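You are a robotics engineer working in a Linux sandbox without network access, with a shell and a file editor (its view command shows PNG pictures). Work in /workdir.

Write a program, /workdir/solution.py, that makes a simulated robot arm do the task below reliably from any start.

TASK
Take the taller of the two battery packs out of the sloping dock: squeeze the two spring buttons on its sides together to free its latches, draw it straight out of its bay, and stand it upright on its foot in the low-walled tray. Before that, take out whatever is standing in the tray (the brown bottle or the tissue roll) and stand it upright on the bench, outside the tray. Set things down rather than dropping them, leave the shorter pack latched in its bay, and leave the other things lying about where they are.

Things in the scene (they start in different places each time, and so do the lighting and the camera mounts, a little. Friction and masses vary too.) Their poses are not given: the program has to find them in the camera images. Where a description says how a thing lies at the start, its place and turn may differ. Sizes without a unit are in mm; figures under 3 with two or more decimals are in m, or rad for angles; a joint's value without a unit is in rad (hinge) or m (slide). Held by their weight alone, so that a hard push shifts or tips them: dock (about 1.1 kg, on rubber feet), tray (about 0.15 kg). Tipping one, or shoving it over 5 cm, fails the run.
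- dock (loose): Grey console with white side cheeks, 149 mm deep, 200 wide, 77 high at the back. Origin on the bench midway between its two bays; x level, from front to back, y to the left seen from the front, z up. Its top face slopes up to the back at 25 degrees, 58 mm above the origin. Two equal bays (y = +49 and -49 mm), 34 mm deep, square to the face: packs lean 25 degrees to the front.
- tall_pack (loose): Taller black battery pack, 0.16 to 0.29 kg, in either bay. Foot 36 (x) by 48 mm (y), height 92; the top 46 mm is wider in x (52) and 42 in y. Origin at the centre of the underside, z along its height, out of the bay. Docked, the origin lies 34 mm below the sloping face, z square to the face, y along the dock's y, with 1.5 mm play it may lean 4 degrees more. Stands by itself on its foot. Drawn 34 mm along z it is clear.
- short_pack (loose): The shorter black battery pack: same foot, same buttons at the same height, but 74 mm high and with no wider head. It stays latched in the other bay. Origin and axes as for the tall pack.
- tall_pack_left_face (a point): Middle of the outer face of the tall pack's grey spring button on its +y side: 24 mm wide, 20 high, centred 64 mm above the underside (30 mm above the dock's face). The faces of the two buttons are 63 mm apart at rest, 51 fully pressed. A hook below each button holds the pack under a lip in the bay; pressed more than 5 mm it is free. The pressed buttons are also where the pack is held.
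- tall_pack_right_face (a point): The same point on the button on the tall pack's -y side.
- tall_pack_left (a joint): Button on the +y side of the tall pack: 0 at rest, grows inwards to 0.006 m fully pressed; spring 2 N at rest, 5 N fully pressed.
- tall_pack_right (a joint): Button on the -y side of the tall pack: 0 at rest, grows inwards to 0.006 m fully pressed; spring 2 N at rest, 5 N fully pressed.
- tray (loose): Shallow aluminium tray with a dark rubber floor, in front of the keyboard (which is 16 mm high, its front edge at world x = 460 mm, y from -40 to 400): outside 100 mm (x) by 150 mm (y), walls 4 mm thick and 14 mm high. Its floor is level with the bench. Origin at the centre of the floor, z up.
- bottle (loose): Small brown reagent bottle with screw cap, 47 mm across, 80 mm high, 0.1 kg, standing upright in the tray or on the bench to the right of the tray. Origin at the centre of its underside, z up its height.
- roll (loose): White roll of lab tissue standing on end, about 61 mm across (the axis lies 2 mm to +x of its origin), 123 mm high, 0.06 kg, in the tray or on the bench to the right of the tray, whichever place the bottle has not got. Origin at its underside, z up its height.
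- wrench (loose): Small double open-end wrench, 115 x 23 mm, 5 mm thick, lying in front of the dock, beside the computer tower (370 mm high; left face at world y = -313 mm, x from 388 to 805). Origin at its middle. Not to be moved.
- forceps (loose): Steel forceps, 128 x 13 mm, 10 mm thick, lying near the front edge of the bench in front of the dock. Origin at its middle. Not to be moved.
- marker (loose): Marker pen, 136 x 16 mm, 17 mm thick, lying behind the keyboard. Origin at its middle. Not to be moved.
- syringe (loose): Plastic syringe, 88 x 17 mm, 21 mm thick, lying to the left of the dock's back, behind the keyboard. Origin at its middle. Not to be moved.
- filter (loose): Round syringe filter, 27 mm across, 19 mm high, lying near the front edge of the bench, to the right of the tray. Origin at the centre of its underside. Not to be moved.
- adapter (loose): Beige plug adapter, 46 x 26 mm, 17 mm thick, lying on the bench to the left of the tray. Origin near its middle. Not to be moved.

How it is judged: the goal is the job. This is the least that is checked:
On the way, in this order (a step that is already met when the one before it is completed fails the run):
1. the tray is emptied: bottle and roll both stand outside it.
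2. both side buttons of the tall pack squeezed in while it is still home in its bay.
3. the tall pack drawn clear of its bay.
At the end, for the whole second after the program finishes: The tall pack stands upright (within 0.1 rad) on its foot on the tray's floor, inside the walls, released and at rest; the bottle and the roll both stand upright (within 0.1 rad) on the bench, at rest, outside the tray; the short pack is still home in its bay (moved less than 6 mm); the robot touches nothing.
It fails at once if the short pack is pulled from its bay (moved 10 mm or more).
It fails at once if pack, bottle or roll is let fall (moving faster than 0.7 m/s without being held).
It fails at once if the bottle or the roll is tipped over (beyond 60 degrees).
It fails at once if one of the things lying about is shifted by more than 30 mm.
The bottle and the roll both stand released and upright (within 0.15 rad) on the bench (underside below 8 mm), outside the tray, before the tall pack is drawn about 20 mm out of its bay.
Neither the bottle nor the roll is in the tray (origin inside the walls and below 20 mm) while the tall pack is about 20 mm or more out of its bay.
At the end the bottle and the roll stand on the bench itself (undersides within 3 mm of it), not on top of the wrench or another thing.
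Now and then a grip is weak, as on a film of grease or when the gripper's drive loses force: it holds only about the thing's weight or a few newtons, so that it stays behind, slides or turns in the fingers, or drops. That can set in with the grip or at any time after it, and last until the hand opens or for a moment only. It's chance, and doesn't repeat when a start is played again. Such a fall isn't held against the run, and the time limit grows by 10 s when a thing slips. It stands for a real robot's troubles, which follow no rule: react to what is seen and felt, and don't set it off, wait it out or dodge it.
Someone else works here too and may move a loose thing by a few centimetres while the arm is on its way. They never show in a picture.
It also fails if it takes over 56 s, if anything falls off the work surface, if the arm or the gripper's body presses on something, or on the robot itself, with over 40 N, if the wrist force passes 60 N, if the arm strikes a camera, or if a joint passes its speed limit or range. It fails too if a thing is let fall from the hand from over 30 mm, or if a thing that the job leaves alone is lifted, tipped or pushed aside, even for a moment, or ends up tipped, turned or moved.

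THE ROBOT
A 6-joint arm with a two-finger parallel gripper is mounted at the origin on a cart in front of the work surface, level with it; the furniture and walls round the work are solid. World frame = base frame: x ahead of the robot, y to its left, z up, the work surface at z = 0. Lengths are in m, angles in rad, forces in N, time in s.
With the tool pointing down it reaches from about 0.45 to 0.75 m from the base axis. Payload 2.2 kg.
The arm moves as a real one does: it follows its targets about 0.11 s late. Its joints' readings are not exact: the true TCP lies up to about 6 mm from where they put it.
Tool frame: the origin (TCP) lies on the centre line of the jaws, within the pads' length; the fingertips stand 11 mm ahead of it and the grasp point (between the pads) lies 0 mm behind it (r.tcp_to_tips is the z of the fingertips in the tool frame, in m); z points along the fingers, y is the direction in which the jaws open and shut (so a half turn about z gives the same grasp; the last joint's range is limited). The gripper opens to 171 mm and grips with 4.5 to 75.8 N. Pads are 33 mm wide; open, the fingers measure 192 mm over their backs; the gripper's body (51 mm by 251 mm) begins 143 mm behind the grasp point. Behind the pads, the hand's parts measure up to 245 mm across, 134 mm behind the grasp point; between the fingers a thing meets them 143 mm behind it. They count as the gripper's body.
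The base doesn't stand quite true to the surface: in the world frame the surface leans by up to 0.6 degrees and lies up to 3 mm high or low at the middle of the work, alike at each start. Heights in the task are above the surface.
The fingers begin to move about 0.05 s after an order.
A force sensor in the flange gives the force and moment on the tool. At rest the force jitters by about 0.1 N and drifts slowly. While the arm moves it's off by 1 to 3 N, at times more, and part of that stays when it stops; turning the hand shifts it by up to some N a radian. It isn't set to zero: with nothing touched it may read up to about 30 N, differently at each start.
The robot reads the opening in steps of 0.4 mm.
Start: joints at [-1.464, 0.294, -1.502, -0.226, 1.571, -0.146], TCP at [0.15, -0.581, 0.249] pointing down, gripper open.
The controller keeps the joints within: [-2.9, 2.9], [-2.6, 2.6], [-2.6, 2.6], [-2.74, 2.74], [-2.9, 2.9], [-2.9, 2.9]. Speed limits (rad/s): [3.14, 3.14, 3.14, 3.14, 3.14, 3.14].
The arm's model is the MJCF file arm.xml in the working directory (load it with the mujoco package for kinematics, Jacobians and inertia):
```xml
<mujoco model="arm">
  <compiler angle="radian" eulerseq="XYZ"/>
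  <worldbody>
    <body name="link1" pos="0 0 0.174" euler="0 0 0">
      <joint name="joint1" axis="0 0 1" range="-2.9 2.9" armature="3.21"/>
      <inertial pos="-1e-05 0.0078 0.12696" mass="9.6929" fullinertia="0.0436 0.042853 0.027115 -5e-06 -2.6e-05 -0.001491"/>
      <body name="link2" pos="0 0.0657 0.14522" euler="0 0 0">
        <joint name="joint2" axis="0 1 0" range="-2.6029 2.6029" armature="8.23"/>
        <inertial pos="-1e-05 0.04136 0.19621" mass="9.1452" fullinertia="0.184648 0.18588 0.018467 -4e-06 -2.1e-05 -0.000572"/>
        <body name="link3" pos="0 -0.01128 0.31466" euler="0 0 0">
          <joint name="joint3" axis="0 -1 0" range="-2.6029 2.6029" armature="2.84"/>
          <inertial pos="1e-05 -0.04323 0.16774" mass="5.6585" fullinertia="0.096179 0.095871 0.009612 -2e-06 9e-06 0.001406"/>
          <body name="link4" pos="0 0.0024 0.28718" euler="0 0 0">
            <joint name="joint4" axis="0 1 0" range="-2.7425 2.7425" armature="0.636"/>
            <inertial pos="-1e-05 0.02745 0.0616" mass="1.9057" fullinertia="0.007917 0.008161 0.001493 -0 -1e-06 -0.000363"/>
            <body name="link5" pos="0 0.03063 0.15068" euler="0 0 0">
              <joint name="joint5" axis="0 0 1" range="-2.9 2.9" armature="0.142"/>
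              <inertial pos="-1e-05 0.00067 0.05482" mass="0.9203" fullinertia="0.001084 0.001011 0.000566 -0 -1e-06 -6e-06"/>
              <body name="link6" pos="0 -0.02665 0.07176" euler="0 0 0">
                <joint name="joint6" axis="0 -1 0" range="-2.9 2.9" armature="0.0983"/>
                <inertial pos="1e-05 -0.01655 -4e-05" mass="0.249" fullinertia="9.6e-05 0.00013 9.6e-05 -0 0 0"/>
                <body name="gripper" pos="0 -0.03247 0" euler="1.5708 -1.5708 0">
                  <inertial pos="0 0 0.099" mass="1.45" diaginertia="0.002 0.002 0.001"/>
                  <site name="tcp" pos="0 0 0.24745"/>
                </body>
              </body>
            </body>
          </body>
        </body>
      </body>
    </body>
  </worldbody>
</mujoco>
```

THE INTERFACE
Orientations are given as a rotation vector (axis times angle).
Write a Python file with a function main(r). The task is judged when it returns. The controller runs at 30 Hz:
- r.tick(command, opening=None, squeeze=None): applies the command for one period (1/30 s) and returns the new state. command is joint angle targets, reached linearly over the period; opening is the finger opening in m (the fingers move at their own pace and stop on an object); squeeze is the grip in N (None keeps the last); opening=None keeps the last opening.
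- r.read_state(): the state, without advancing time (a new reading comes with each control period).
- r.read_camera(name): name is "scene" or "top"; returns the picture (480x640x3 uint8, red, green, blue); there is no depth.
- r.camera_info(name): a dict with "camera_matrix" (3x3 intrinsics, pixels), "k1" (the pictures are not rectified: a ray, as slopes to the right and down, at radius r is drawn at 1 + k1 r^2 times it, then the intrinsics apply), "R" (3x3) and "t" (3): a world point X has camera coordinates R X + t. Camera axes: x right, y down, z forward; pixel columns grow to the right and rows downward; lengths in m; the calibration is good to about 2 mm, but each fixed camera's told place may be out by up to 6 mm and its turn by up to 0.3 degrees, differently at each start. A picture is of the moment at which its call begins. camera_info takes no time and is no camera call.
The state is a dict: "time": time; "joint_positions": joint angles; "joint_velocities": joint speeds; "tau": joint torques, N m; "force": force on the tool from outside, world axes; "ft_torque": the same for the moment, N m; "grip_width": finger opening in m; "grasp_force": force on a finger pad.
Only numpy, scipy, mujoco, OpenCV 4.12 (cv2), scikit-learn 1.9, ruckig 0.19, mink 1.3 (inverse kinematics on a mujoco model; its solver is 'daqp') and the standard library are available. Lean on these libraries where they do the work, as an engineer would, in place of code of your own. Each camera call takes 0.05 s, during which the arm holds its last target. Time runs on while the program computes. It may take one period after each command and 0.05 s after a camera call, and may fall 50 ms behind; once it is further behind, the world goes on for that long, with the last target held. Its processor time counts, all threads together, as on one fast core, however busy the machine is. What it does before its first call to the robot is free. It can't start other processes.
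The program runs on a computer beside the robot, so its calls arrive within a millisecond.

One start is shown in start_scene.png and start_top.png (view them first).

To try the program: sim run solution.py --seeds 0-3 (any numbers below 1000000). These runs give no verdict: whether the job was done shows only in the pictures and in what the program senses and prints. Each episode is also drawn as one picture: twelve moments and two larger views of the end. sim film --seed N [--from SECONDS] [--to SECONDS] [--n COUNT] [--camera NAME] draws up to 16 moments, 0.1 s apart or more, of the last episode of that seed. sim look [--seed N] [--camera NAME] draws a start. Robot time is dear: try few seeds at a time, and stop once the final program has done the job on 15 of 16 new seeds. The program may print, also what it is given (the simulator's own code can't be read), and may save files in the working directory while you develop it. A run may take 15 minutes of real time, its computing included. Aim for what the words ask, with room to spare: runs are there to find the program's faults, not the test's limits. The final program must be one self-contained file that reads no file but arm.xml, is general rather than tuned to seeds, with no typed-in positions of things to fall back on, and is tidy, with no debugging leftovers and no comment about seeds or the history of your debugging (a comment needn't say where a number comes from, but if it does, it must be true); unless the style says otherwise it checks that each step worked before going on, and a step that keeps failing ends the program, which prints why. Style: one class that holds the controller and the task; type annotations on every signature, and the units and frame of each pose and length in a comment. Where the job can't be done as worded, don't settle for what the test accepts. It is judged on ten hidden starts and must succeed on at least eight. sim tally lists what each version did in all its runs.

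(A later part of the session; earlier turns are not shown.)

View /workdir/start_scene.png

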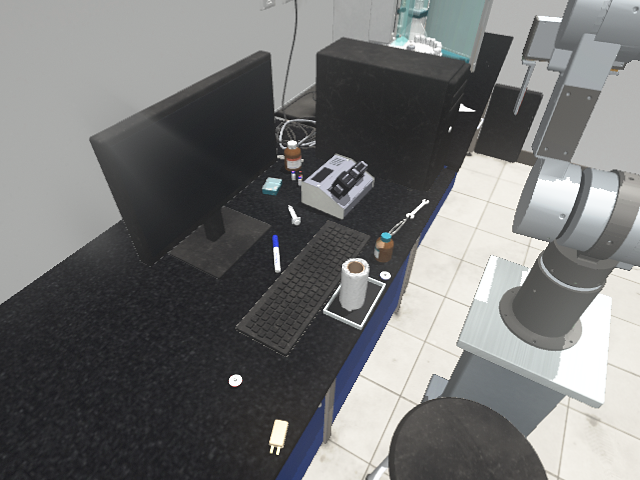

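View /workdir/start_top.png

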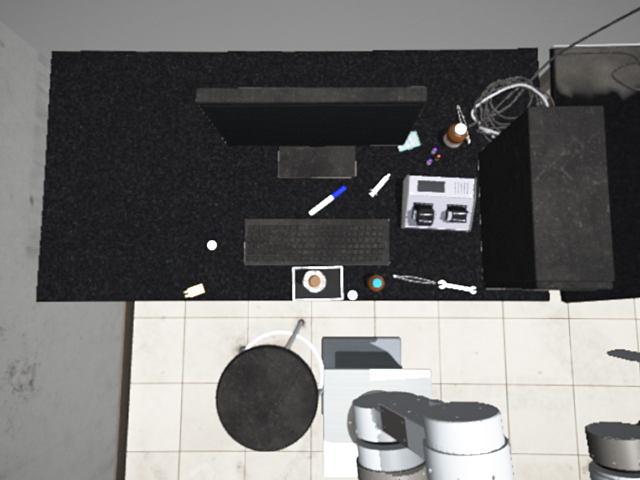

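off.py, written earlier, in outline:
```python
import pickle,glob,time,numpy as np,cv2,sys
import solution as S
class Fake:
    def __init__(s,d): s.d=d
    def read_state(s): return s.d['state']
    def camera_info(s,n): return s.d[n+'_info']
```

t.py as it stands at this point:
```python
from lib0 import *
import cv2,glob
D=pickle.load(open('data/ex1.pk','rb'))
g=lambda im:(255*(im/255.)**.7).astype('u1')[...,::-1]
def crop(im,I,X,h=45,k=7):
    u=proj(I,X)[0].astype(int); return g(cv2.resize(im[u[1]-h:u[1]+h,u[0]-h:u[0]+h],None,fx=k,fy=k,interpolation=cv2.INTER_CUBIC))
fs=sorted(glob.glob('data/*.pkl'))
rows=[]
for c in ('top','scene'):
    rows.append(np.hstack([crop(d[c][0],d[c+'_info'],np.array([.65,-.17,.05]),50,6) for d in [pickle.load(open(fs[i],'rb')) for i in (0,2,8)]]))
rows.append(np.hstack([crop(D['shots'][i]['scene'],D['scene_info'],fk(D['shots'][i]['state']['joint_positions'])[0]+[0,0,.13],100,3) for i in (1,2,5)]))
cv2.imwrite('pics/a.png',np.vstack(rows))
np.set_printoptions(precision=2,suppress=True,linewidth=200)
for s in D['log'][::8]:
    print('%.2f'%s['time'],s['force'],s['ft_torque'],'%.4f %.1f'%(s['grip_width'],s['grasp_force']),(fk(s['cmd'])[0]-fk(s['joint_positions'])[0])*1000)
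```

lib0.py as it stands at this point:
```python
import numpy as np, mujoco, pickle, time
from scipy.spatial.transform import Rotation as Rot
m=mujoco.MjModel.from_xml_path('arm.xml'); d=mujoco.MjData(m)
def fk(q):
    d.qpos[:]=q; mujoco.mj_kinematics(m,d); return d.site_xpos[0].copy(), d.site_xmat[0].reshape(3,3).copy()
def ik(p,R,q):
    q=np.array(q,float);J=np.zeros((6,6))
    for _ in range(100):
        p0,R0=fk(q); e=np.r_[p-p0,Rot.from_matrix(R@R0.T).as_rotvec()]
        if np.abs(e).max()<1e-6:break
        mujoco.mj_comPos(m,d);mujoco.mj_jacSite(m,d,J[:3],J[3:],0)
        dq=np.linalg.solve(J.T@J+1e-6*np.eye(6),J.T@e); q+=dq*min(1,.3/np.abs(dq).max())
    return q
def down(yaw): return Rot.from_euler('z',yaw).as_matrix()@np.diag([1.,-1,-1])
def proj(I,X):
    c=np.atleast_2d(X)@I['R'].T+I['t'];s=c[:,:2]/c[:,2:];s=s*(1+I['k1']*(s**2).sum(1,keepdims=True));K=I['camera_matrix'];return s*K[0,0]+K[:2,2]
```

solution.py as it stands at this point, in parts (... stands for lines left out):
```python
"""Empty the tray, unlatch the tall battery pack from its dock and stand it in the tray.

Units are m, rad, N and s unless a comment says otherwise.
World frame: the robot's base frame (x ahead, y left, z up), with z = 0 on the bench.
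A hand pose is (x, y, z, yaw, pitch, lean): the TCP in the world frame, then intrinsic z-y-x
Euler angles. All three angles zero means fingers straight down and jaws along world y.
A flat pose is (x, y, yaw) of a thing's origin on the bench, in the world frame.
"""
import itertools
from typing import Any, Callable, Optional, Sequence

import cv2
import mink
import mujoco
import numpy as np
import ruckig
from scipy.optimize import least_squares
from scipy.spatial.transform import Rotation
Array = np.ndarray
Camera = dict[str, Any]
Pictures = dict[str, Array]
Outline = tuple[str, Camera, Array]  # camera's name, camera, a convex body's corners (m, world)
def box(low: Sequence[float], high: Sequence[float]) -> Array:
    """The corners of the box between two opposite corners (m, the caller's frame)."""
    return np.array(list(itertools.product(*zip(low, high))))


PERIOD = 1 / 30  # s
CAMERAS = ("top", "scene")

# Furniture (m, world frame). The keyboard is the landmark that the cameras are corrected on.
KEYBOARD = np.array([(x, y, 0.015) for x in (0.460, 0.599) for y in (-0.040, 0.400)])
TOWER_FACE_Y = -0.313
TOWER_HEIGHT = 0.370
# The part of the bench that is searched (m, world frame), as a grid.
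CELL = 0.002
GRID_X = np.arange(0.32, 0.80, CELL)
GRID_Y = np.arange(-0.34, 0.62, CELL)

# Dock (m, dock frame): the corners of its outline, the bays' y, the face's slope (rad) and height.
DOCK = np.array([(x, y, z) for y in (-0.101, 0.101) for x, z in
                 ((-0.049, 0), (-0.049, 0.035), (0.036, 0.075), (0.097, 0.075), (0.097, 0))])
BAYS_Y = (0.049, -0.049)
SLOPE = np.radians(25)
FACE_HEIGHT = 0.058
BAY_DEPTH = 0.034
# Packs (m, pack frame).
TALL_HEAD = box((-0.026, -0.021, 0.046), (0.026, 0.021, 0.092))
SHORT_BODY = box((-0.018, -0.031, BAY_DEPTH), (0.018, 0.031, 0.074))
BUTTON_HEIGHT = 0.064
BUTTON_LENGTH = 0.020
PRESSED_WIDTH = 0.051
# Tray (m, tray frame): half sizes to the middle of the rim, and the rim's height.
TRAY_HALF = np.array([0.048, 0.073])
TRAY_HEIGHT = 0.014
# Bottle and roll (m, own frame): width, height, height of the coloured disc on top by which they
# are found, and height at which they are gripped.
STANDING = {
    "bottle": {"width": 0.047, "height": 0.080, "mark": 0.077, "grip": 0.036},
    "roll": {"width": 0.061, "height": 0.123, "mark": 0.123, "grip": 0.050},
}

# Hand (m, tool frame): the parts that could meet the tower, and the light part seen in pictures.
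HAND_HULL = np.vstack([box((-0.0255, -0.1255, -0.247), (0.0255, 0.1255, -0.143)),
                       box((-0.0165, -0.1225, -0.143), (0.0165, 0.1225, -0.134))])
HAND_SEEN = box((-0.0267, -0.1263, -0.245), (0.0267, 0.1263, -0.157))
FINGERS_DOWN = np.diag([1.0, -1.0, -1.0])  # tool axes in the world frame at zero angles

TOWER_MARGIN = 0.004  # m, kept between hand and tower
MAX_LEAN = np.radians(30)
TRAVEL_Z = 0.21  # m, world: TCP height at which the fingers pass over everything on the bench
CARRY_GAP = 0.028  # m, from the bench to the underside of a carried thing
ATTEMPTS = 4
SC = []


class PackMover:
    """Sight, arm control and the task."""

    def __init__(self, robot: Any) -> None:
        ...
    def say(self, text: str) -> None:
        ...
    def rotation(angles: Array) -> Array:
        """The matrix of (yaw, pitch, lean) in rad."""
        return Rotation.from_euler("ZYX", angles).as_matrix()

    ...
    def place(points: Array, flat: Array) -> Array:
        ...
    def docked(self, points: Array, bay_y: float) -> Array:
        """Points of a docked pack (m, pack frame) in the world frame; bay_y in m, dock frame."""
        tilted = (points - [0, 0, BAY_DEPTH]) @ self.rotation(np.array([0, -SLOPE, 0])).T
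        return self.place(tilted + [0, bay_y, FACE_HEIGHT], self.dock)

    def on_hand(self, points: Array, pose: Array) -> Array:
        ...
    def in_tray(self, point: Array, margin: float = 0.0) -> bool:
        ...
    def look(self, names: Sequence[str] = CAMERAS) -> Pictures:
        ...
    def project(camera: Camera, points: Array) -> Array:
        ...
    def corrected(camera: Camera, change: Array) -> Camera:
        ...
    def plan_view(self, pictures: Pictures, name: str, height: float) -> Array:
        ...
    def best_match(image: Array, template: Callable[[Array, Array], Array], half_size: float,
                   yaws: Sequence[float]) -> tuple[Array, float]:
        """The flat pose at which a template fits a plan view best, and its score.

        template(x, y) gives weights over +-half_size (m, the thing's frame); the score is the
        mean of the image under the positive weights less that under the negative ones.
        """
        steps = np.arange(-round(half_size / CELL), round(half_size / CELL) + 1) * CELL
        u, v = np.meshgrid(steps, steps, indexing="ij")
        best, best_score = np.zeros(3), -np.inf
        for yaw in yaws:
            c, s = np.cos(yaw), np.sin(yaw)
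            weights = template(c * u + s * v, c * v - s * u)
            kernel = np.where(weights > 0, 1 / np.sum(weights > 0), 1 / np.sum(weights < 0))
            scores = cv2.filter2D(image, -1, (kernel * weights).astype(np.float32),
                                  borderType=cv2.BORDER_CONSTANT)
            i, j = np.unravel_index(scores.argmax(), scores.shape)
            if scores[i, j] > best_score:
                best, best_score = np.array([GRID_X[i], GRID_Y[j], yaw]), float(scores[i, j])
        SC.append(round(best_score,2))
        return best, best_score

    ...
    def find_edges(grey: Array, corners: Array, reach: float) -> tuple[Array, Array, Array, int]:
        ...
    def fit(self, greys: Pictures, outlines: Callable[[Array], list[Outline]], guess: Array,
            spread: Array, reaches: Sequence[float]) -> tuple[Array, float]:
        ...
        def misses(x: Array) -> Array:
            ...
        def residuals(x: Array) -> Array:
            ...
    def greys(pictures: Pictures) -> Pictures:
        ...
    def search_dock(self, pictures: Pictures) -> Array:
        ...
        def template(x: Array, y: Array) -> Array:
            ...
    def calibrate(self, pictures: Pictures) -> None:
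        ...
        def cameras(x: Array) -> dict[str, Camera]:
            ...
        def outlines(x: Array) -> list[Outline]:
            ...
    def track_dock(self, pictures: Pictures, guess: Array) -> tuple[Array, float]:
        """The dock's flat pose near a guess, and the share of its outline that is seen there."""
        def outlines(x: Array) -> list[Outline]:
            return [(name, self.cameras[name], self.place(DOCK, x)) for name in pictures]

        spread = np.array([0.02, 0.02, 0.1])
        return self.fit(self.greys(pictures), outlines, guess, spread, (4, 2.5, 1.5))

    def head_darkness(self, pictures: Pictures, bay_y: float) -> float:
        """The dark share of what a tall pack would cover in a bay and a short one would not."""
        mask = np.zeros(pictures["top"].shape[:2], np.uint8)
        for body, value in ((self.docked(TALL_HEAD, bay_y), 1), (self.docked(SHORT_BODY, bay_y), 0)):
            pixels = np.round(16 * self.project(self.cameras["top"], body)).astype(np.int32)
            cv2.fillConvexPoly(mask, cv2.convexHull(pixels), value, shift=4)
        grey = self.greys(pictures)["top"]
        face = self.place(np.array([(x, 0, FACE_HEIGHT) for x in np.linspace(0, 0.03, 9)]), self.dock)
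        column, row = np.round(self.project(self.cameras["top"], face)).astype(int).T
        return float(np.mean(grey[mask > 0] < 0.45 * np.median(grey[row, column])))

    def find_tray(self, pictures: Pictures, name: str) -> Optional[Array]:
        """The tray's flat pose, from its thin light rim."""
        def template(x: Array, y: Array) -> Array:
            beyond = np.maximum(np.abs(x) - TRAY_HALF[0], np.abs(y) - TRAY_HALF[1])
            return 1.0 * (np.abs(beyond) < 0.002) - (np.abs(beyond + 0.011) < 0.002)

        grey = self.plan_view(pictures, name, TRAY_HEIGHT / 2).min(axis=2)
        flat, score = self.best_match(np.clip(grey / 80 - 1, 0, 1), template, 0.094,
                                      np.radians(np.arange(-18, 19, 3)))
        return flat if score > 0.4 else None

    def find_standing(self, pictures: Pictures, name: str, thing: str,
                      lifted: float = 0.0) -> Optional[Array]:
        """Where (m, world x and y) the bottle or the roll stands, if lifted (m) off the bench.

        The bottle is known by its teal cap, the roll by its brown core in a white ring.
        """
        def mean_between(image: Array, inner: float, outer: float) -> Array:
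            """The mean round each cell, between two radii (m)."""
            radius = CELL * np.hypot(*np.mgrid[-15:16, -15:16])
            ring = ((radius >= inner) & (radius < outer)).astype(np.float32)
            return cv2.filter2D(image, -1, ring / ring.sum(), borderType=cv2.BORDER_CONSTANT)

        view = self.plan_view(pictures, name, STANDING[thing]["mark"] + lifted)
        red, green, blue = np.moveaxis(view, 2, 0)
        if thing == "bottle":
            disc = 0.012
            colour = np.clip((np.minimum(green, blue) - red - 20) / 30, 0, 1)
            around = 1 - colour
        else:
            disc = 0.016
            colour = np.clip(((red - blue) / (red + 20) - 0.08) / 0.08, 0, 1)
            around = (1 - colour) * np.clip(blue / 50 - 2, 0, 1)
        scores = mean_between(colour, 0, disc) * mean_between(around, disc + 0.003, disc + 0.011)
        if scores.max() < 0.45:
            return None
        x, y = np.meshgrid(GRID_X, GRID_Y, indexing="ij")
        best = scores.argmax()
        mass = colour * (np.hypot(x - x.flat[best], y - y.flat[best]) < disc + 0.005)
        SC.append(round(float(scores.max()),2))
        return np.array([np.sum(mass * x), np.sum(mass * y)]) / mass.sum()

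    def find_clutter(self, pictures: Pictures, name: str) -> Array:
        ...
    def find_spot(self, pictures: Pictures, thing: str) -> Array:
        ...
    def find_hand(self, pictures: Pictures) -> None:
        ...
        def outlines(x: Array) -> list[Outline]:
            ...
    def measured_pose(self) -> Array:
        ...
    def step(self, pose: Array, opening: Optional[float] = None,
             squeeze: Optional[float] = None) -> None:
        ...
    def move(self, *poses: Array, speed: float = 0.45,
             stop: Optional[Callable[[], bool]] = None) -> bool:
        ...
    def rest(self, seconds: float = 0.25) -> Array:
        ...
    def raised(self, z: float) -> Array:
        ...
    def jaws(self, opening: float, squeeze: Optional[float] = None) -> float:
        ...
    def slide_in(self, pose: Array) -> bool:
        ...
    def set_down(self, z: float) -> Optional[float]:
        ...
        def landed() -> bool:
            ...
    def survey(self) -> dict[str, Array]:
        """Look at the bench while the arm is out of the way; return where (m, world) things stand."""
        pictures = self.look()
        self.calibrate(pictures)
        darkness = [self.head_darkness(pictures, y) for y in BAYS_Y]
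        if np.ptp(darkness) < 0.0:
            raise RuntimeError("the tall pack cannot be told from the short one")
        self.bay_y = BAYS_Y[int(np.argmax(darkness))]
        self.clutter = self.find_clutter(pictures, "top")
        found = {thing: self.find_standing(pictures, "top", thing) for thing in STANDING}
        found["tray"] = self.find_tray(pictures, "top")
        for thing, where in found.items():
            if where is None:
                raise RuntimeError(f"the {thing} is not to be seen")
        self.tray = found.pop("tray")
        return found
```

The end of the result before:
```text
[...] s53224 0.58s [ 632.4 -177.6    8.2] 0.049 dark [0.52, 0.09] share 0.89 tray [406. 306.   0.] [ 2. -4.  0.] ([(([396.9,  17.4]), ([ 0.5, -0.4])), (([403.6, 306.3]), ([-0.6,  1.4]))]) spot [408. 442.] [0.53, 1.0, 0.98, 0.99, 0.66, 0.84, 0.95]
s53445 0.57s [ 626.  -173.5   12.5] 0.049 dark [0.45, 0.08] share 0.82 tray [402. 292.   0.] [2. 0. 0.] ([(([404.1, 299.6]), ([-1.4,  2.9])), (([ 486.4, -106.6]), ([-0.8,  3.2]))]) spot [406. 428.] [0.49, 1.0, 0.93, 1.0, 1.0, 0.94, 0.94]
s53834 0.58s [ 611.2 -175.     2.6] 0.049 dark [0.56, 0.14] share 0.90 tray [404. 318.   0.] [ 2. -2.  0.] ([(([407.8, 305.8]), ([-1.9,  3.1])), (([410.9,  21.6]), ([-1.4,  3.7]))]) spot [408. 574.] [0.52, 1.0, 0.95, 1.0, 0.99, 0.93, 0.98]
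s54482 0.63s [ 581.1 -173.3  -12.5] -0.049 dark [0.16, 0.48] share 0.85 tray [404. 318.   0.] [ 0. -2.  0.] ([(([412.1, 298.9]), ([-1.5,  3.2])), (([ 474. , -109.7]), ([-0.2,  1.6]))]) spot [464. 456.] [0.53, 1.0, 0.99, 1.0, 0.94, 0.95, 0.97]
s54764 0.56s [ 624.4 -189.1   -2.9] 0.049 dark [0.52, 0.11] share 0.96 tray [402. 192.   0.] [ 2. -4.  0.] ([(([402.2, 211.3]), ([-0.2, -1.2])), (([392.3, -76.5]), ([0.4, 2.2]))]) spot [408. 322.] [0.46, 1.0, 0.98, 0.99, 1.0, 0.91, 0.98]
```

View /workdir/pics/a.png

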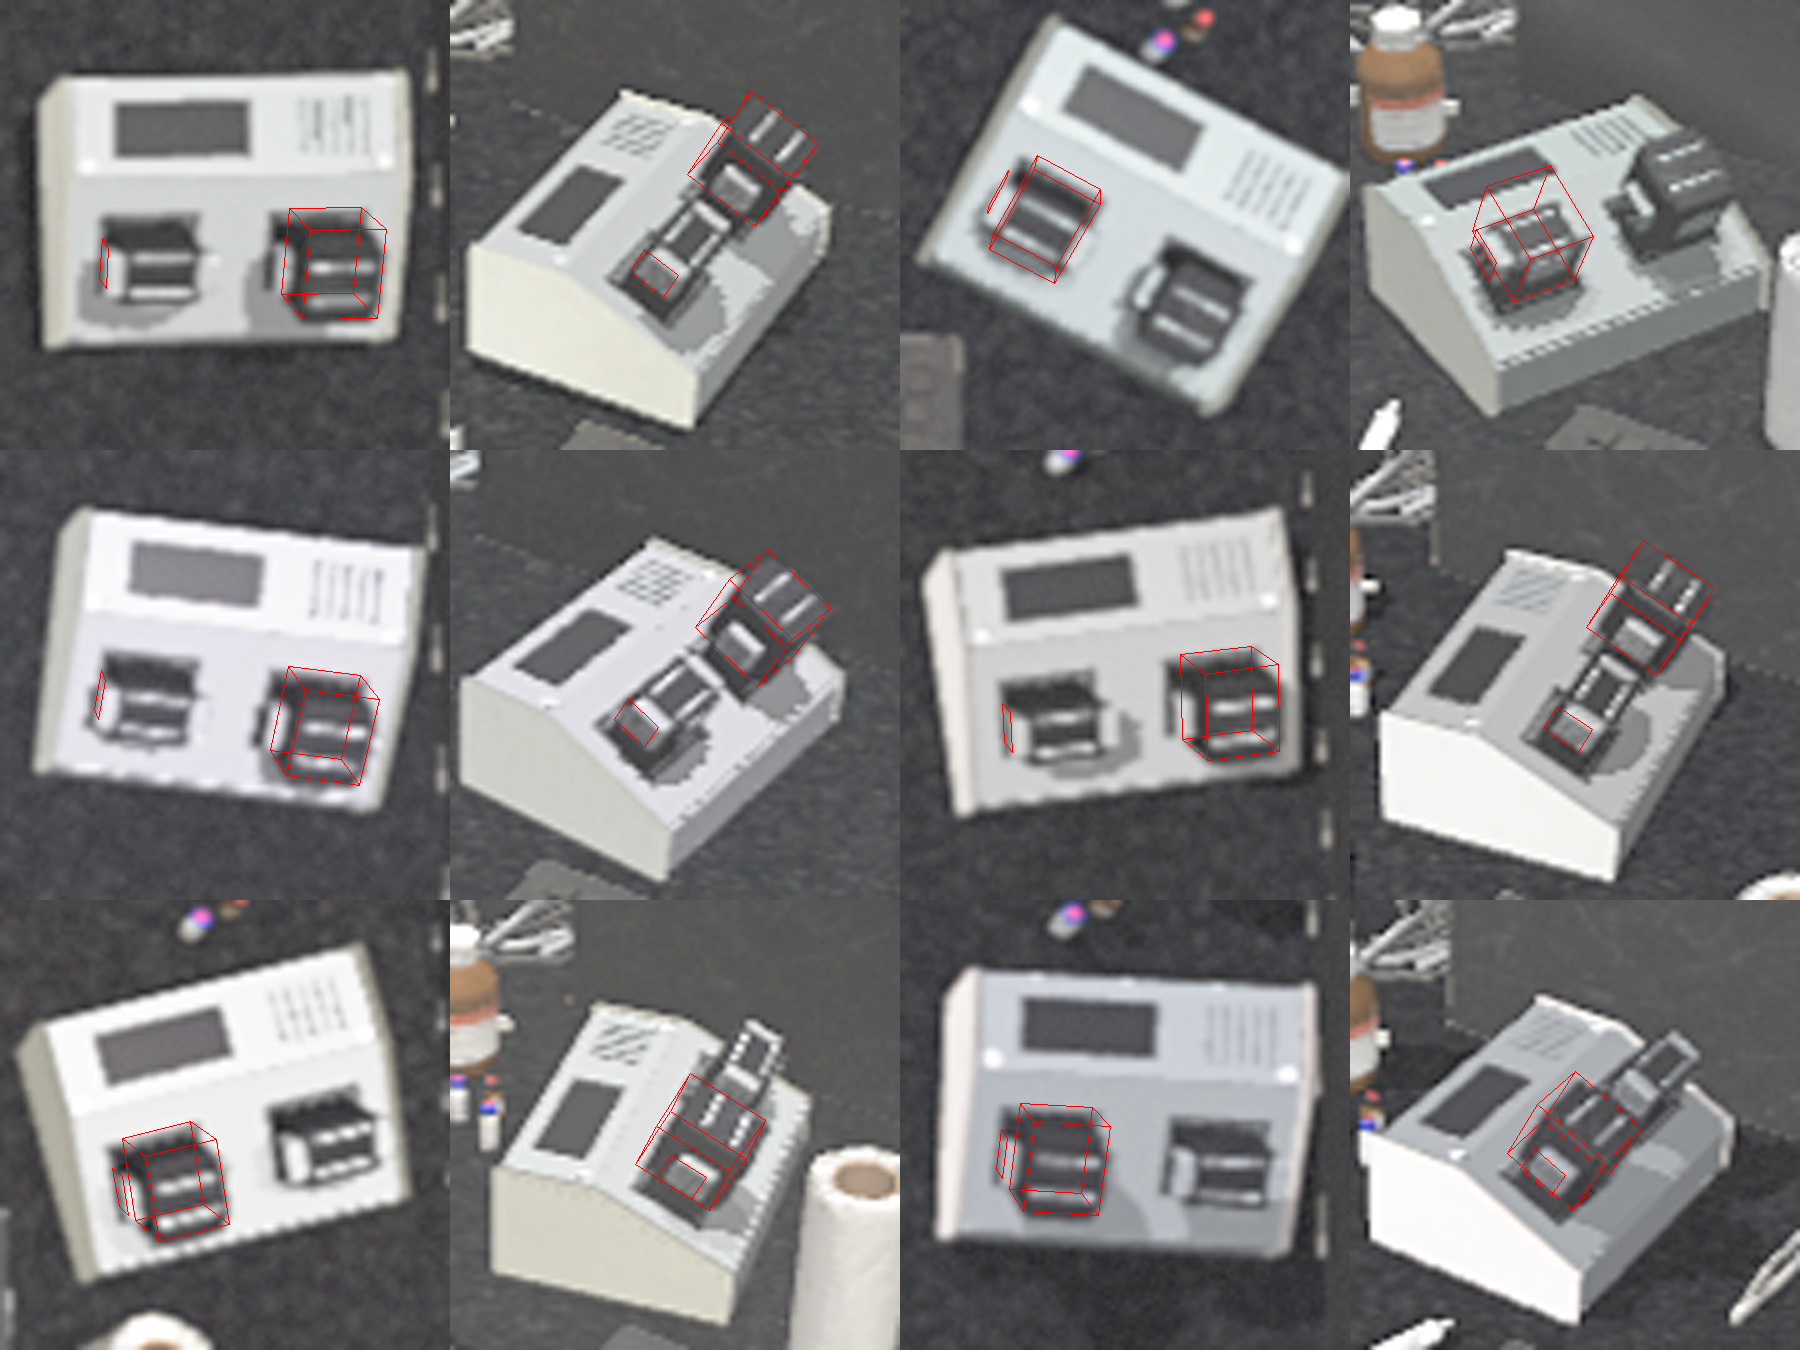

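```bash
cd /workdir; cat > t.py <<'E'
from off import *
truth=[-1,-1,-1,-1,-1,-1,1,1,1,1,-1,1]
acc={}
for f,t in zip(sorted(glob.glob('data/*.pkl')),truth):
    p=S.PackMover(Fake(pickle.load(open(f,'rb'))));p.survey();P=p.look()
    for c in S.CAMERAS:
        for k,by,h in(('tall',t*.049,.092),('short',-t*.049,.074)):
            x,y=np.meshgrid(np.arange(40,-41,-1)*.001,np.arange(40,-41,-1)*.001,indexing='ij')
            m=p.project(p.cameras[c],p.docked(np.c_[x.ravel(),y.ravel(),np.full(x.size,h)],by)).reshape(81,81,2).astype('f4')
            acc.setdefault((c,k),[]).append(cv2.remap(P[c],m,None,1))
rows=[]
for k,v in acc.items():
    M=np.mean(v,0);print(k,M[:,30:51].mean((1,2))[10:71].astype(int));rows.append(np.hstack(v+[M.astype('u1')]))
cv2.imwrite('pics/a.png',cv2.resize(np.vstack(rows),None,fx=1.8,fy=1.8)[...,::-1])
E
OMP_NUM_THREADS=1 python t.py
```

View /workdir/pics/a.png

```text
('top', 'tall') [ 61  51  42  36  32  30  29  30  32  35  38  41  42  43  44  44  43  42  42  44  51  65  82 102 122 138 143 132 117 100  82  66  55  50  48  46  45  45  45  48  56  69  87 106 126 139 141 132 116
  97  78  62  50  43  40  38  41  48  58  71  89]
('top', 'short') [127 111  96  82  69  58  48  41  35  31  29  28  27  28  28  29  31  33  37  45  58  76  97 119 140 148 142 126 106  85  66  52  45  41  40  39  39  38  39  45  59  78  99 123 144 155 146 129 111
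  95  85  83  94 110 124 132 138 144 149 153 157]
('scene', 'tall') [114 114 113 113 112 110 106 100  92  81  71  61  55  52  51  51  51  51  51  52  58  74 100 127 142 140 125 104  83  68  59  56  56  57  57  57  56  55  54  54  59  74 101 130 147 147 132 109  85
  67  56  51  51  51  51  51  50  48  49  52  60]
('scene', 'short') [141 143 146 147 148 148 149 149 148 149 150 151 151 150 146 136 120  99  79  66  66  86 117 144 151 141 118  92  70  57  51  51  51  52  52  52  52  51  50  51  59  79 107 133 142 134 113  89  70
  63  68  81  93 101 106 109 110 112 114 115 114]
```

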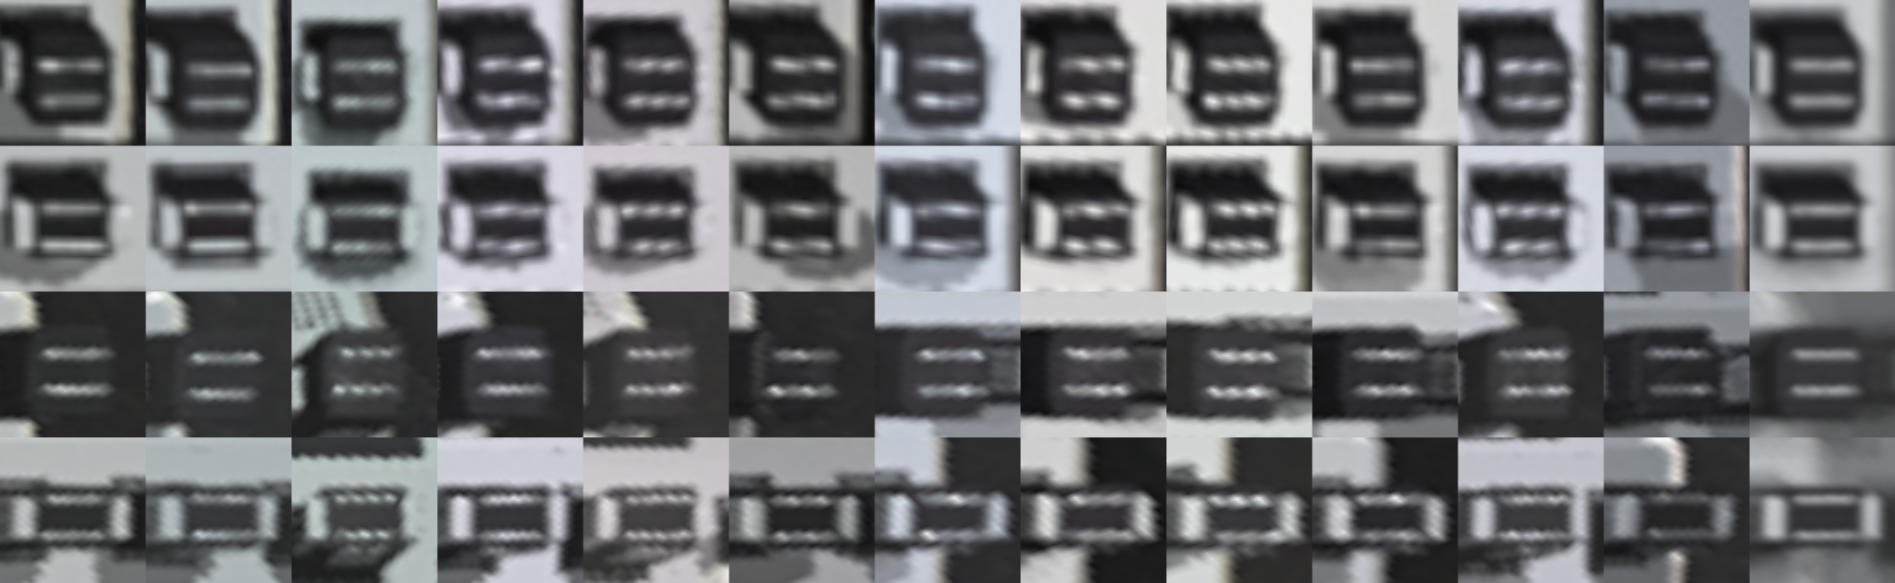

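```bash
cd /workdir; python - <<'E'
s=open('solution.py').read()
s=s.replace("SC = []\n","").replace("        SC.append(round(float(scores.max()),2))\n","").replace("        SC.append(round(best_score,2))\n","")
s=s.replace("(x, y, z, yaw, pitch, lean)","(x, y, z, yaw, pitch, roll)").replace("(yaw, pitch, lean)","(yaw, pitch, roll)")
a=s.index("TALL_HEAD = ");b=s.index("BUTTON_HEIGHT")
s=s[:a]+'''TALL_HEIGHT = 0.092
SHORT_HEIGHT = 0.074
STRIPE_X = 0.010  # two light stripes run across each pack's top, this far either side of the middle
'''+s[b:]
s=s.replace("BAY_DEPTH = 0.034\n","BAY_DEPTH = 0.034\nPACK_PITCH = -SLOPE - np.radians(3.5)  # rad: a docked pack rests on the front of its play\n")
s=s.replace('''        tilted = (points - [0, 0, BAY_DEPTH]) @ self.rotation(np.array([0, -SLOPE, 0])).T
''','''        tilted = (points - [0.002, 0, BAY_DEPTH]) @ self.rotation(np.array([0, PACK_PITCH, 0])).T
''')
s=s.replace('"mark": 0.077','"mark": 0.075').replace('"mark": 0.123','"mark": 0.121')
a=s.index("    def head_darkness");b=s.index("    def find_tray")
s=s[:a]+'''    def stripe_contrast(self, pictures: Pictures, bay_y: float, height: float) -> float:
        """How plainly (grey levels) the top of a pack of a height (m) shows in a bay."""
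        x, y = np.meshgrid(np.arange(-18, 19) * 0.001, np.arange(-6, 7) * 0.002, indexing="ij")
        top = self.docked(np.column_stack([x.ravel(), y.ravel(), np.full(x.size, height)]), bay_y)
        total = 0.0
        for name, grey in self.greys(pictures).items():
            pixels = self.project(self.cameras[name], top).reshape(*x.shape, 2).astype(np.float32)
            rows = np.median(cv2.remap(grey, pixels, None, cv2.INTER_LINEAR), axis=1)
            total += max(min(rows[i - 10], rows[i + 10]) - rows[i - 4:i + 5].max()
                         for i in range(15, 22))
        return float(total)

'''+s[b:]
a=s.index("        darkness = [");b=s.index("        self.clutter = self.find_clutter(pictures")
s=s[:a]+'''        evidence = [self.stripe_contrast(pictures, y, TALL_HEIGHT)
                    + self.stripe_contrast(pictures, -y, SHORT_HEIGHT) for y in BAYS_Y]
        if np.ptp(evidence) < 60:
            raise RuntimeError("the tall pack cannot be told from the short one")
        self.bay_y = BAYS_Y[int(np.argmax(evidence))]
'''+s[b:]
open('solution.py','w').write(s)
E
cat > t.py <<'E'
from off import *
for f in sorted(glob.glob('data/*.pkl')):
    p=S.PackMover(Fake(pickle.load(open(f,'rb'))));p.survey();P=p.look()
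    print(p.bay_y,[[round(p.stripe_contrast({c:P[c]},y,h)) for c in S.CAMERAS] for y,h in((p.bay_y,.092),(-p.bay_y,.074),(p.bay_y,.074),(-p.bay_y,.092))])
E
OMP_NUM_THREADS=1 python t.py
```

```text
-0.049 [[54, 88], [86, 81], [-31, 0], [-38, 36]]
-0.049 [[59, 71], [79, 80], [-81, 2], [-21, 37]]
-0.049 [[74, 74], [79, 83], [27, -73], [84, -26]]
-0.049 [[89, 85], [87, 114], [-17, 6], [15, 77]]
-0.049 [[88, 89], [101, 85], [26, 4], [71, 48]]
-0.049 [[84, 68], [80, 89], [-54, 10], [-7, 29]]
0.049 [[85, 80], [99, 87], [-41, -1], [0, 17]]
0.049 [[99, 80], [87, 88], [-17, -5], [6, 26]]
0.049 [[111, 115], [124, 82], [-70, -4], [-44, 23]]
0.049 [[79, 99], [76, 85], [-29, 0], [-4, 33]]
-0.049 [[83, 85], [92, 105], [-61, 6], [48, 76]]
0.049 [[62, 54], [60, 46], [8, 4], [28, 12]]
```

```bash
cd /workdir; cat >> solution.py <<'E'

    def pass_tower(self) -> list[Array]:
        """Hand poses that lead from the start, over the tower, to above the bench."""
        bearings = np.linspace(np.arctan2(self.pose[1], self.pose[0]), 0.0, 3)
        return [np.array([0.49 * np.cos(bearing), 0.49 * np.sin(bearing), TOWER_HEIGHT + 0.08,
                          bearing, 0, 0]) for bearing in bearings]

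    def hover_over(self, thing: str, where: Array, way: Sequence[Array]) -> Array:
        """Bring the open hand over a standing thing, and return where (m, world) it stands now."""
        self.step(self.pose, STANDING[thing]["width"] + 0.05)
        for _ in range(ATTEMPTS):
            self.move(*way, np.r_[where, STANDING[thing]["height"] + 0.04, CARRY_YAW, 0, 0])
            self.rest()
            pictures = self.look()
            seen = self.find_standing(pictures, "scene", thing)
            if seen is None:
                raise RuntimeError(f"the {thing} is no longer to be seen standing")
            if np.linalg.norm(seen - where) < 0.015:
                self.find_hand(pictures)
                self.update_tray(pictures)
                if self.in_tray(seen):
                    self.spot = self.find_spot(pictures, thing)
                return seen
            self.say(f"the {thing} has been moved")
            where, way = seen, []
        raise RuntimeError(f"the {thing} keeps moving")

    def update_tray(self, pictures: Pictures) -> None:
        seen = self.find_tray(pictures, "scene")
        if seen is not None:
            self.tray = seen

    def sag(self, thing: str, mark: Array) -> float:
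        """How far (m) a held thing has slid down; mark (m, world) is from the TCP to its disc."""
        expected = self.measured_pose()[:3] + mark
        seen = self.find_standing(self.look(["scene"]), "scene", thing,
                                  expected[2] - STANDING[thing]["mark"])
        if seen is None:
            return np.nan
        camera = self.cameras["scene"]
        to_camera = -camera["R"].T @ camera["t"] - expected
        return float((seen - expected[:2]) @ to_camera[:2] * to_camera[2] / np.sum(to_camera[:2] ** 2))

    def carry_out(self, thing: str, where: Array) -> None:
        """Grip the thing that stands at where (m, world), and set it down on the clear spot.

        If it slides out of the grip on the way, it is let go where it comes to stand.
        """
        size = STANDING[thing]
        self.move(np.r_[where, self.pose[2:]])
        if not self.slide_in(self.raised(size["grip"])):
            self.say(f"the fingers met something on the way down to the {thing}")
            return
        seen = self.find_standing(self.look(["scene"]), "scene", thing)
        if seen is not None and np.linalg.norm(seen - where) > 0.008:
            self.say(f"the {thing} is not between the fingers")
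            return
        if abs(self.jaws(0.0, 20.0) - size["width"]) > 0.008:
            self.say(f"the grip on the {thing} is not sound")
            return
        mark = np.array([0, 0, size["mark"] - size["grip"]])
        bias = np.nan_to_num(self.sag(thing, mark))
        ticks = itertools.count(1)

        def slipped() -> bool:
            if next(ticks) % 3:
                return False
            here = self.measured_pose()
            gap = here[2] - size["grip"] - self.sag(thing, mark) + bias
            self.say(f"gap {gap*1000:.1f}")
            behind_rim = self.in_tray(here, 0.006 - size["width"] / 2)
            return gap < (TRAY_HEIGHT + 0.004 if behind_rim else 0.008)

        self.move(self.raised(size["grip"] + CARRY_GAP), speed=0.1)
        self.rest()
        if not self.move(np.r_[self.spot, self.pose[2:]], speed=0.16, stop=slipped):
            self.say(f"the {thing} slid down in the fingers")
        self.say(f"landed {self.set_down(size['grip'])}")

    def empty_tray(self, things: dict[str, Array]) -> None:
        """Stand on the bench whichever of the things (m, world) is in the tray."""
        thing = min(things, key=lambda name: np.linalg.norm(things[name] - self.tray[:2]))
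        size, where, way = STANDING[thing], things[thing], self.pass_tower()
        for _ in range(ATTEMPTS):
            self.carry_out(thing, self.hover_over(thing, where, way))
            self.jaws(size["width"] + 0.04)
            self.move(self.raised(size["height"] + 0.04), speed=0.3)
            self.rest(0.1)
            pictures = self.look(["scene"])
            self.update_tray(pictures)
            where, way = self.find_standing(pictures, "scene", thing), []
            if where is None:
                raise RuntimeError(f"the {thing} is no longer to be seen standing")
            if np.linalg.norm(where - self.spot) < 0.015 and not self.in_tray(where, size["width"] / 2):
                self.say(f"the {thing} stands on the bench")
                return
        raise RuntimeError(f"the {thing} could not be taken out of the tray")

    def bay_axis(self) -> Array:
        """The direction out of the bays (world)."""
        return self.rotation(np.array([self.dock[2], -SLOPE, 0]))[:, 2]

    def button_grip(self) -> Array:
        """The hand pose for squeezing the buttons, leaning away from the tower as little as will do."""
        buttons = self.docked(np.array([0, 0, BUTTON_HEIGHT]), self.bay_y)
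        for lean in np.arange(0, MAX_LEAN, 0.004):
            # Leaning, the lower fingertip has to stop short of the pack's foot.
            tips_past = np.interp(lean, [0.0, 0.09, 0.3], [0.017, 0.012, 0.005])  # m
            pose = np.r_[buttons, self.dock[2], PACK_PITCH, -lean]
            pose[:3] = self.on_hand(np.array([0, 0, tips_past - self.robot.tcp_to_tips]), pose)
            nearest = self.on_hand(HAND_HULL, pose)[:, 1].min() + min(0, DRAW * self.bay_axis()[1])
            if nearest >= TOWER_FACE_Y + TOWER_MARGIN:
                return pose
        raise RuntimeError("the tower leaves the hand no room at the tall pack")

    def backed_off(self, pose: Array, distance: float) -> Array:
        """A hand pose drawn back along the fingers by distance (m)."""
        return np.r_[self.on_hand(np.array([0, 0, -distance]), pose), pose[3:]]

    def update_dock(self, pictures: Pictures) -> None:
        """Find the dock again, wherever it may have been moved."""
        flat, share = self.track_dock(pictures, self.dock)
        if share < 0.55:
            other = self.track_dock(pictures, self.search_dock(pictures))
            flat, share = max((flat, share), other, key=lambda result: result[1])
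        self.say(f"dock {np.round(flat*1000,1)} {np.round((flat-self.dock)*1000,1)} {share:.2f}")
        if share < 0.35:
            raise RuntimeError("the dock cannot be found again")
        self.dock = flat

    def hover_at_dock(self) -> Array:
        """Bring the hand up to the tall pack, and return the hand pose for gripping it."""
        self.step(self.pose, 0.082)
        grip = self.button_grip()
        hover = self.backed_off(grip, 0.09)
        way = []
        if np.linalg.norm(hover[:2] - self.pose[:2]) > 0.05:
            way = [self.raised(TRAVEL_Z), np.r_[hover[0], hover[1] + 0.03, TRAVEL_Z, hover[3:]]]
        for _ in range(ATTEMPTS):
            self.move(*way, hover)
            self.rest(0.3)
            pictures = self.look()
            self.update_dock(pictures)
            self.find_hand(pictures)
            grip, last, way = self.button_grip(), hover, []
            hover = self.backed_off(grip, 0.09)
            if np.linalg.norm(hover[:3] - last[:3]) < 0.008:
                self.move(hover)
                return grip
            self.say("the dock has been moved")
        raise RuntimeError("the dock keeps moving")

    def squeeze_buttons(self) -> float:
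        """Close on the buttons, giving way sideways so as to press both alike; return the width (m)."""
        zero = self.rest()
        jaw_axis = self.rotation(self.pose[3:])[:, 1]
        for tick in range(36):
            push = (self.state["force"] - zero) @ jaw_axis
            speed = np.clip(0.001 * (push - np.clip(push, -1, 1)), -0.008, 0.008)
            opening = max(0.070 - 0.001 * tick, 0.0) if tick < 22 else 0.0
            self.step(self.pose + np.r_[jaw_axis * speed * PERIOD, 0, 0, 0], opening, 25.0)
        return self.state["grip_width"]

    def draw_pack(self) -> bool:
        grip = self.hover_at_dock()
        self.say(f"lean {np.degrees(-grip[5]):.1f}")
        if not self.slide_in(grip):
            self.say("blocked")
            return False
        self.say(f"width {self.squeeze_buttons()}")
        zero = self.rest(0.1)
        axis = self.bay_axis()
        ok = self.move(self.pose + np.r_[DRAW * axis, 0, 0, 0], speed=0.04,
                       stop=lambda: (zero - self.state["force"]) @ axis > 9)
        self.say(f"drawn {ok} {self.rest() - zero}")
        self.look()
        return ok

    def stand_pack(self) -> None:
        roll = self.pose[5]
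        high = self.raised(0.205)
        high[1] += 0.01
        self.move(high, np.r_[self.tray[0] + 0.1, self.tray[1] - 0.1, 0.2, self.tray[2], 0, roll],
                  np.r_[self.tray[:2], BUTTON_HEIGHT + CARRY_GAP, self.tray[2], 0, roll], speed=0.3)
        self.rest()
        self.look()
        self.say(f"landed {self.set_down(BUTTON_HEIGHT)} {self.state['grip_width']}")
        self.look()
        self.jaws(0.09)
        self.move(self.backed_off(self.pose, 0.08), np.array([0.5, 0.0, 0.25, 0, 0, 0]))
        self.rest()
        self.look()

    def run(self) -> None:
        self.empty_tray(self.survey())
        if self.draw_pack():
            self.stand_pack()


def main(r: Any) -> None:
    mover = PackMover(r)
    try:
        mover.run()
    except RuntimeError as error:
        mover.say(f"stopped: {error}")
E
sed -i 's/^ATTEMPTS = 4/CARRY_YAW = -0.35\nDRAW = 0.044\nATTEMPTS = 4/; s/^        self.bay_y = 0.0 .*/&\n        self.spot = np.zeros(2)  # m, world: the clear place for what stands in the tray/' solution.py
cat > wrap.py <<'E'

_main = main
class _Rec:
    def __init__(s, r): s.r=r; s.log=[]; s.pics=[]; s.tcp_to_tips=r.tcp_to_tips; s.said=[]
    def read_state(s): return s.r.read_state()
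    def camera_info(s,n): return s.r.camera_info(n)
    def read_camera(s,n):
        st=s.r.read_state(); im=s.r.read_camera(n); s.pics.append((n,st,im,s.m.offset.copy())); return im
    def tick(s,q,opening=None,squeeze=None):
        st=s.r.tick(q,opening=opening,squeeze=squeeze); s.log.append((st,s.m.pose.copy(),s.m.offset.copy())); return st
def main(r):
    import pickle,time
    rec=_Rec(r); init=PackMover.__init__
    def init2(self,robot): rec.m=self; init(self,robot)
    PackMover.__init__=init2
    try: _main(rec)
    finally:
        k="%05d"%int(abs(r.camera_info('top')["t"][1])*1e5); print('log',k)
        pickle.dump(dict(log=rec.log,pics=rec.pics,cams=rec.m.cameras,dock=rec.m.dock,tray=rec.m.tray,bay=rec.m.bay_y,info={n:r.camera_info(n) for n in CAMERAS}),open(f'runs/{k}.pk','wb'))
E
mkdir -p runs; cat > dev.sh <<'E'
cat solution.py wrap.py > dev.py; sim run dev.py --seeds $1
E
cat > lg.py <<'E'
import pickle,sys,numpy as np
from lib0 import fk
from scipy.spatial.transform import Rotation as Rot
np.set_printoptions(precision=1,suppress=True,linewidth=200,floatmode='fixed')
D=pickle.load(open(f'runs/{sys.argv[1]}.pk','rb'));a,b=map(float,sys.argv[2:4]);k=int(sys.argv[4]) if len(sys.argv)>4 else 1
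L=[l for l in D['log'] if a<=l[0]['time']<=b];f0=L[0][0]['force'];m0=L[0][0]['ft_torque']
for s,p,o in L[::k]:
    x=fk(s['joint_positions'])[0]+o
    print('%.2f'%s['time'],x*1000,(p[:3]-x)*1000,np.degrees(p[3:]),'F',s['force']-f0,'M',(s['ft_torque']-m0)*10,'w %.1f g %.1f'%(s['grip_width']*1000,s['grasp_force']))
E
sh dev.sh 0,6 || sh dev.sh 0
```

```text
seed 0: ran (33.38 s, 1.45 s of it while the program computed)
  peaks (forces smoothed over 0.04 s; joint_speed as a share of its limit): {'wrist_N': 5.74, 'joint_speed': 0.56}
  printed:
      4.5 s  hand [-1.1 -3.7  1.3  1.2 -1.8  0.7] 0.54
      7.8 s  gap -38.3
      7.8 s  the bottle slid down in the fingers
      9.4 s  landed 0.036127972740633875
     11.7 s  hand [ 0.  -0.7 -0.8 -0.2 -1.2  0.3] 0.56
     14.8 s  gap -39.1
     14.8 s  the bottle slid down in the fingers
     16.4 s  landed 0.03615322666925622
     18.7 s  hand [ 0.   0.  -0.1  0.  -0.9  0.2] 0.55
     21.8 s  gap -39.9
     21.8 s  the bottle slid down in the fingers
     23.4 s  landed 0.03616956662163434
     25.7 s  hand [-0.3  1.4  0.5 -5.9  4.4 -2.9] 0.57
     28.9 s  gap -40.6
     28.9 s  the bottle slid down in the fingers
     30.5 s  landed 0.036165247346025546
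     32.0 s  stopped: the bottle could not be taken out of the tray
    log 54610
seed 6: ran (28.47 s, 0.65 s of it while the program computed)
  peaks (forces smoothed over 0.04 s; joint_speed as a share of its limit): {'wrist_N': 6.25, 'joint_speed': 0.55}
  printed:
      4.4 s  hand [-2.3 -1.2  1.9 -4.  -1.4  1.1] 0.58
      7.7 s  gap 27.4
      7.8 s  gap 27.4
      8.0 s  gap 28.0
      8.1 s  gap 28.6
      8.3 s  gap 28.5
      8.4 s  gap 28.2
      8.6 s  gap 28.3
      8.7 s  gap 27.8
      8.9 s  gap 28.1
      9.0 s  gap 28.0
     10.7 s  landed 0.035775315940305114
     12.2 s  the bottle stands on the bench
     15.2 s  dock [ 624.4 -175.1  113.3] [-0.  -0.1  0.6] 0.82
     15.2 s  hand [-0.1  0.7 -1.9  2.8 -3.3 -3.1] 0.57
     15.4 s  lean 0.0
     18.1 s  width 0.050274000000000006
     19.6 s  drawn True [ 2.6450507  -0.61717519 -3.94939324]
     24.4 s  landed None 0.050274000000000006
    log 52696
seed 0 drawn, picture: /workdir/pics/film_15_0.png
seed 6 drawn, picture: /workdir/pics/film_15_6.png
2 run
```

View /workdir/pics/film_15_6.png

```bash
cd /workdir; python lg.py 52696 5.5 11.3 3;echo; python lg.py 52696 15.3 25.5 2
cat > pv.py <<'E'
import pickle,sys,numpy as np,cv2
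from lib0 import fk,proj
D=pickle.load(open(f'runs/{sys.argv[1]}.pk','rb'));a,b=map(float,sys.argv[2:4]);k=int(sys.argv[4]) if len(sys.argv)>4 else 1
o=[]
for n,s,im,off in [p for p in D['pics'] if a<=p[1]['time']<=b][::k][:15]:
    u=proj(D['cams'][n],fk(s['joint_positions'])[0]+off if len(sys.argv)<6 else np.r_[D['tray'][:2],.05])[0].astype(int);u=np.clip(u,60,[580,420])
    c=cv2.resize((255*(im[u[1]-60:u[1]+60,u[0]-60:u[0]+60,::-1]/255)**.65).astype('u1'),None,fx=3.3,fy=3.3,interpolation=cv2.INTER_CUBIC)
    cv2.putText(c,'%.1f'%s['time'],(5,20),0,.7,(0,255,0),2);o.append(c)
while len(o)%5 and len(o)>5:o.append(o[0]*0)
cv2.imwrite('pics/a.png',np.vstack([np.hstack(o[i:i+5]) for i in range(0,len(o),5)]))
E
python pv.py 54610 4 12; cp pics/a.png pics/b.png; python pv.py 52696 15 30
```

View /workdir/pics/b.png

View /workdir/pics/a.png

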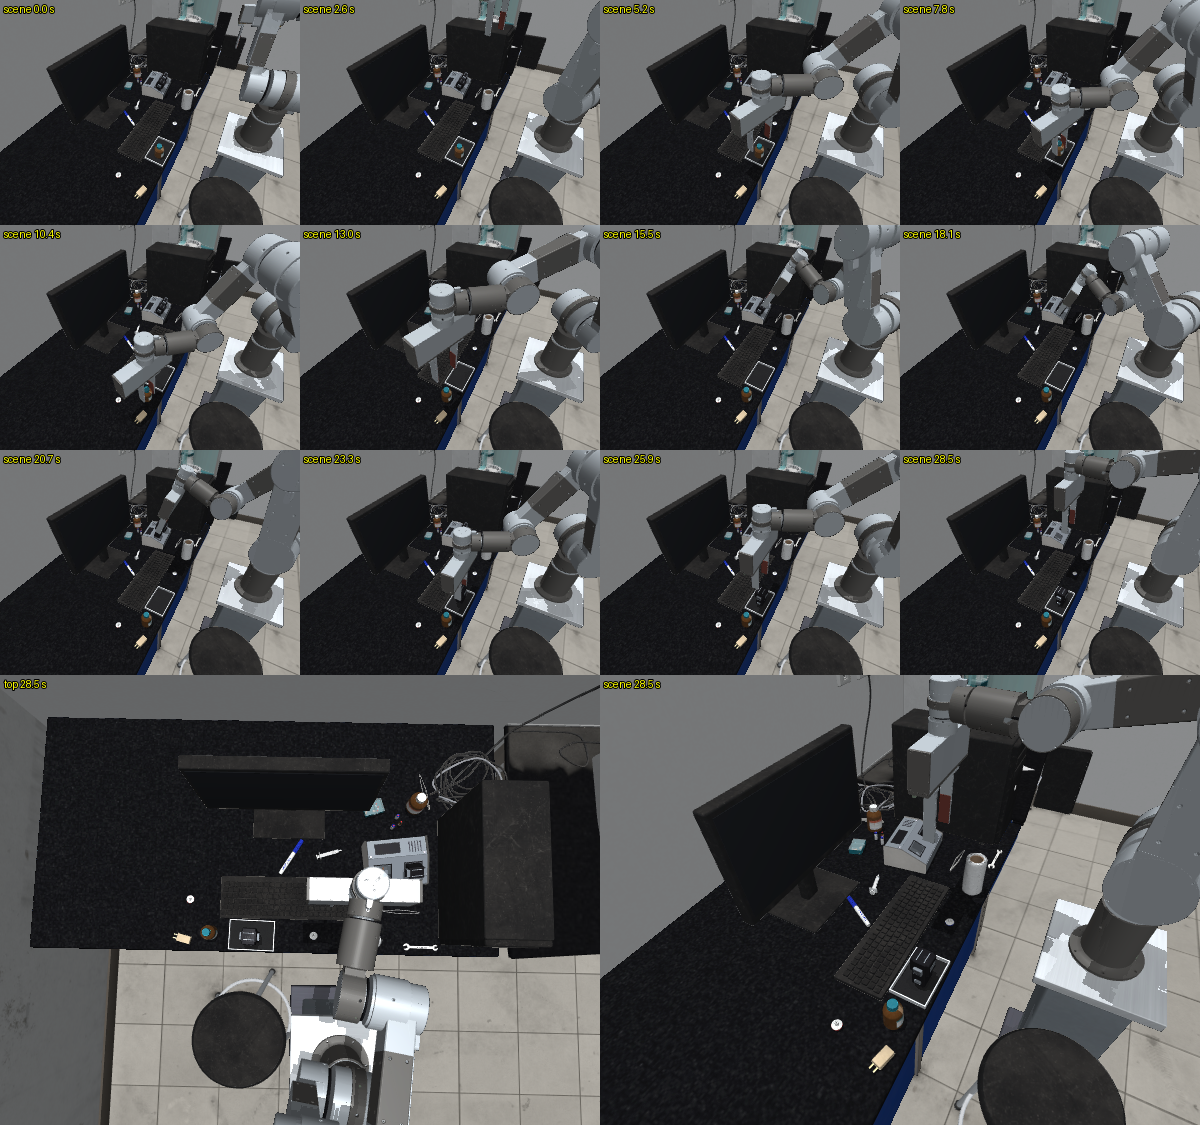

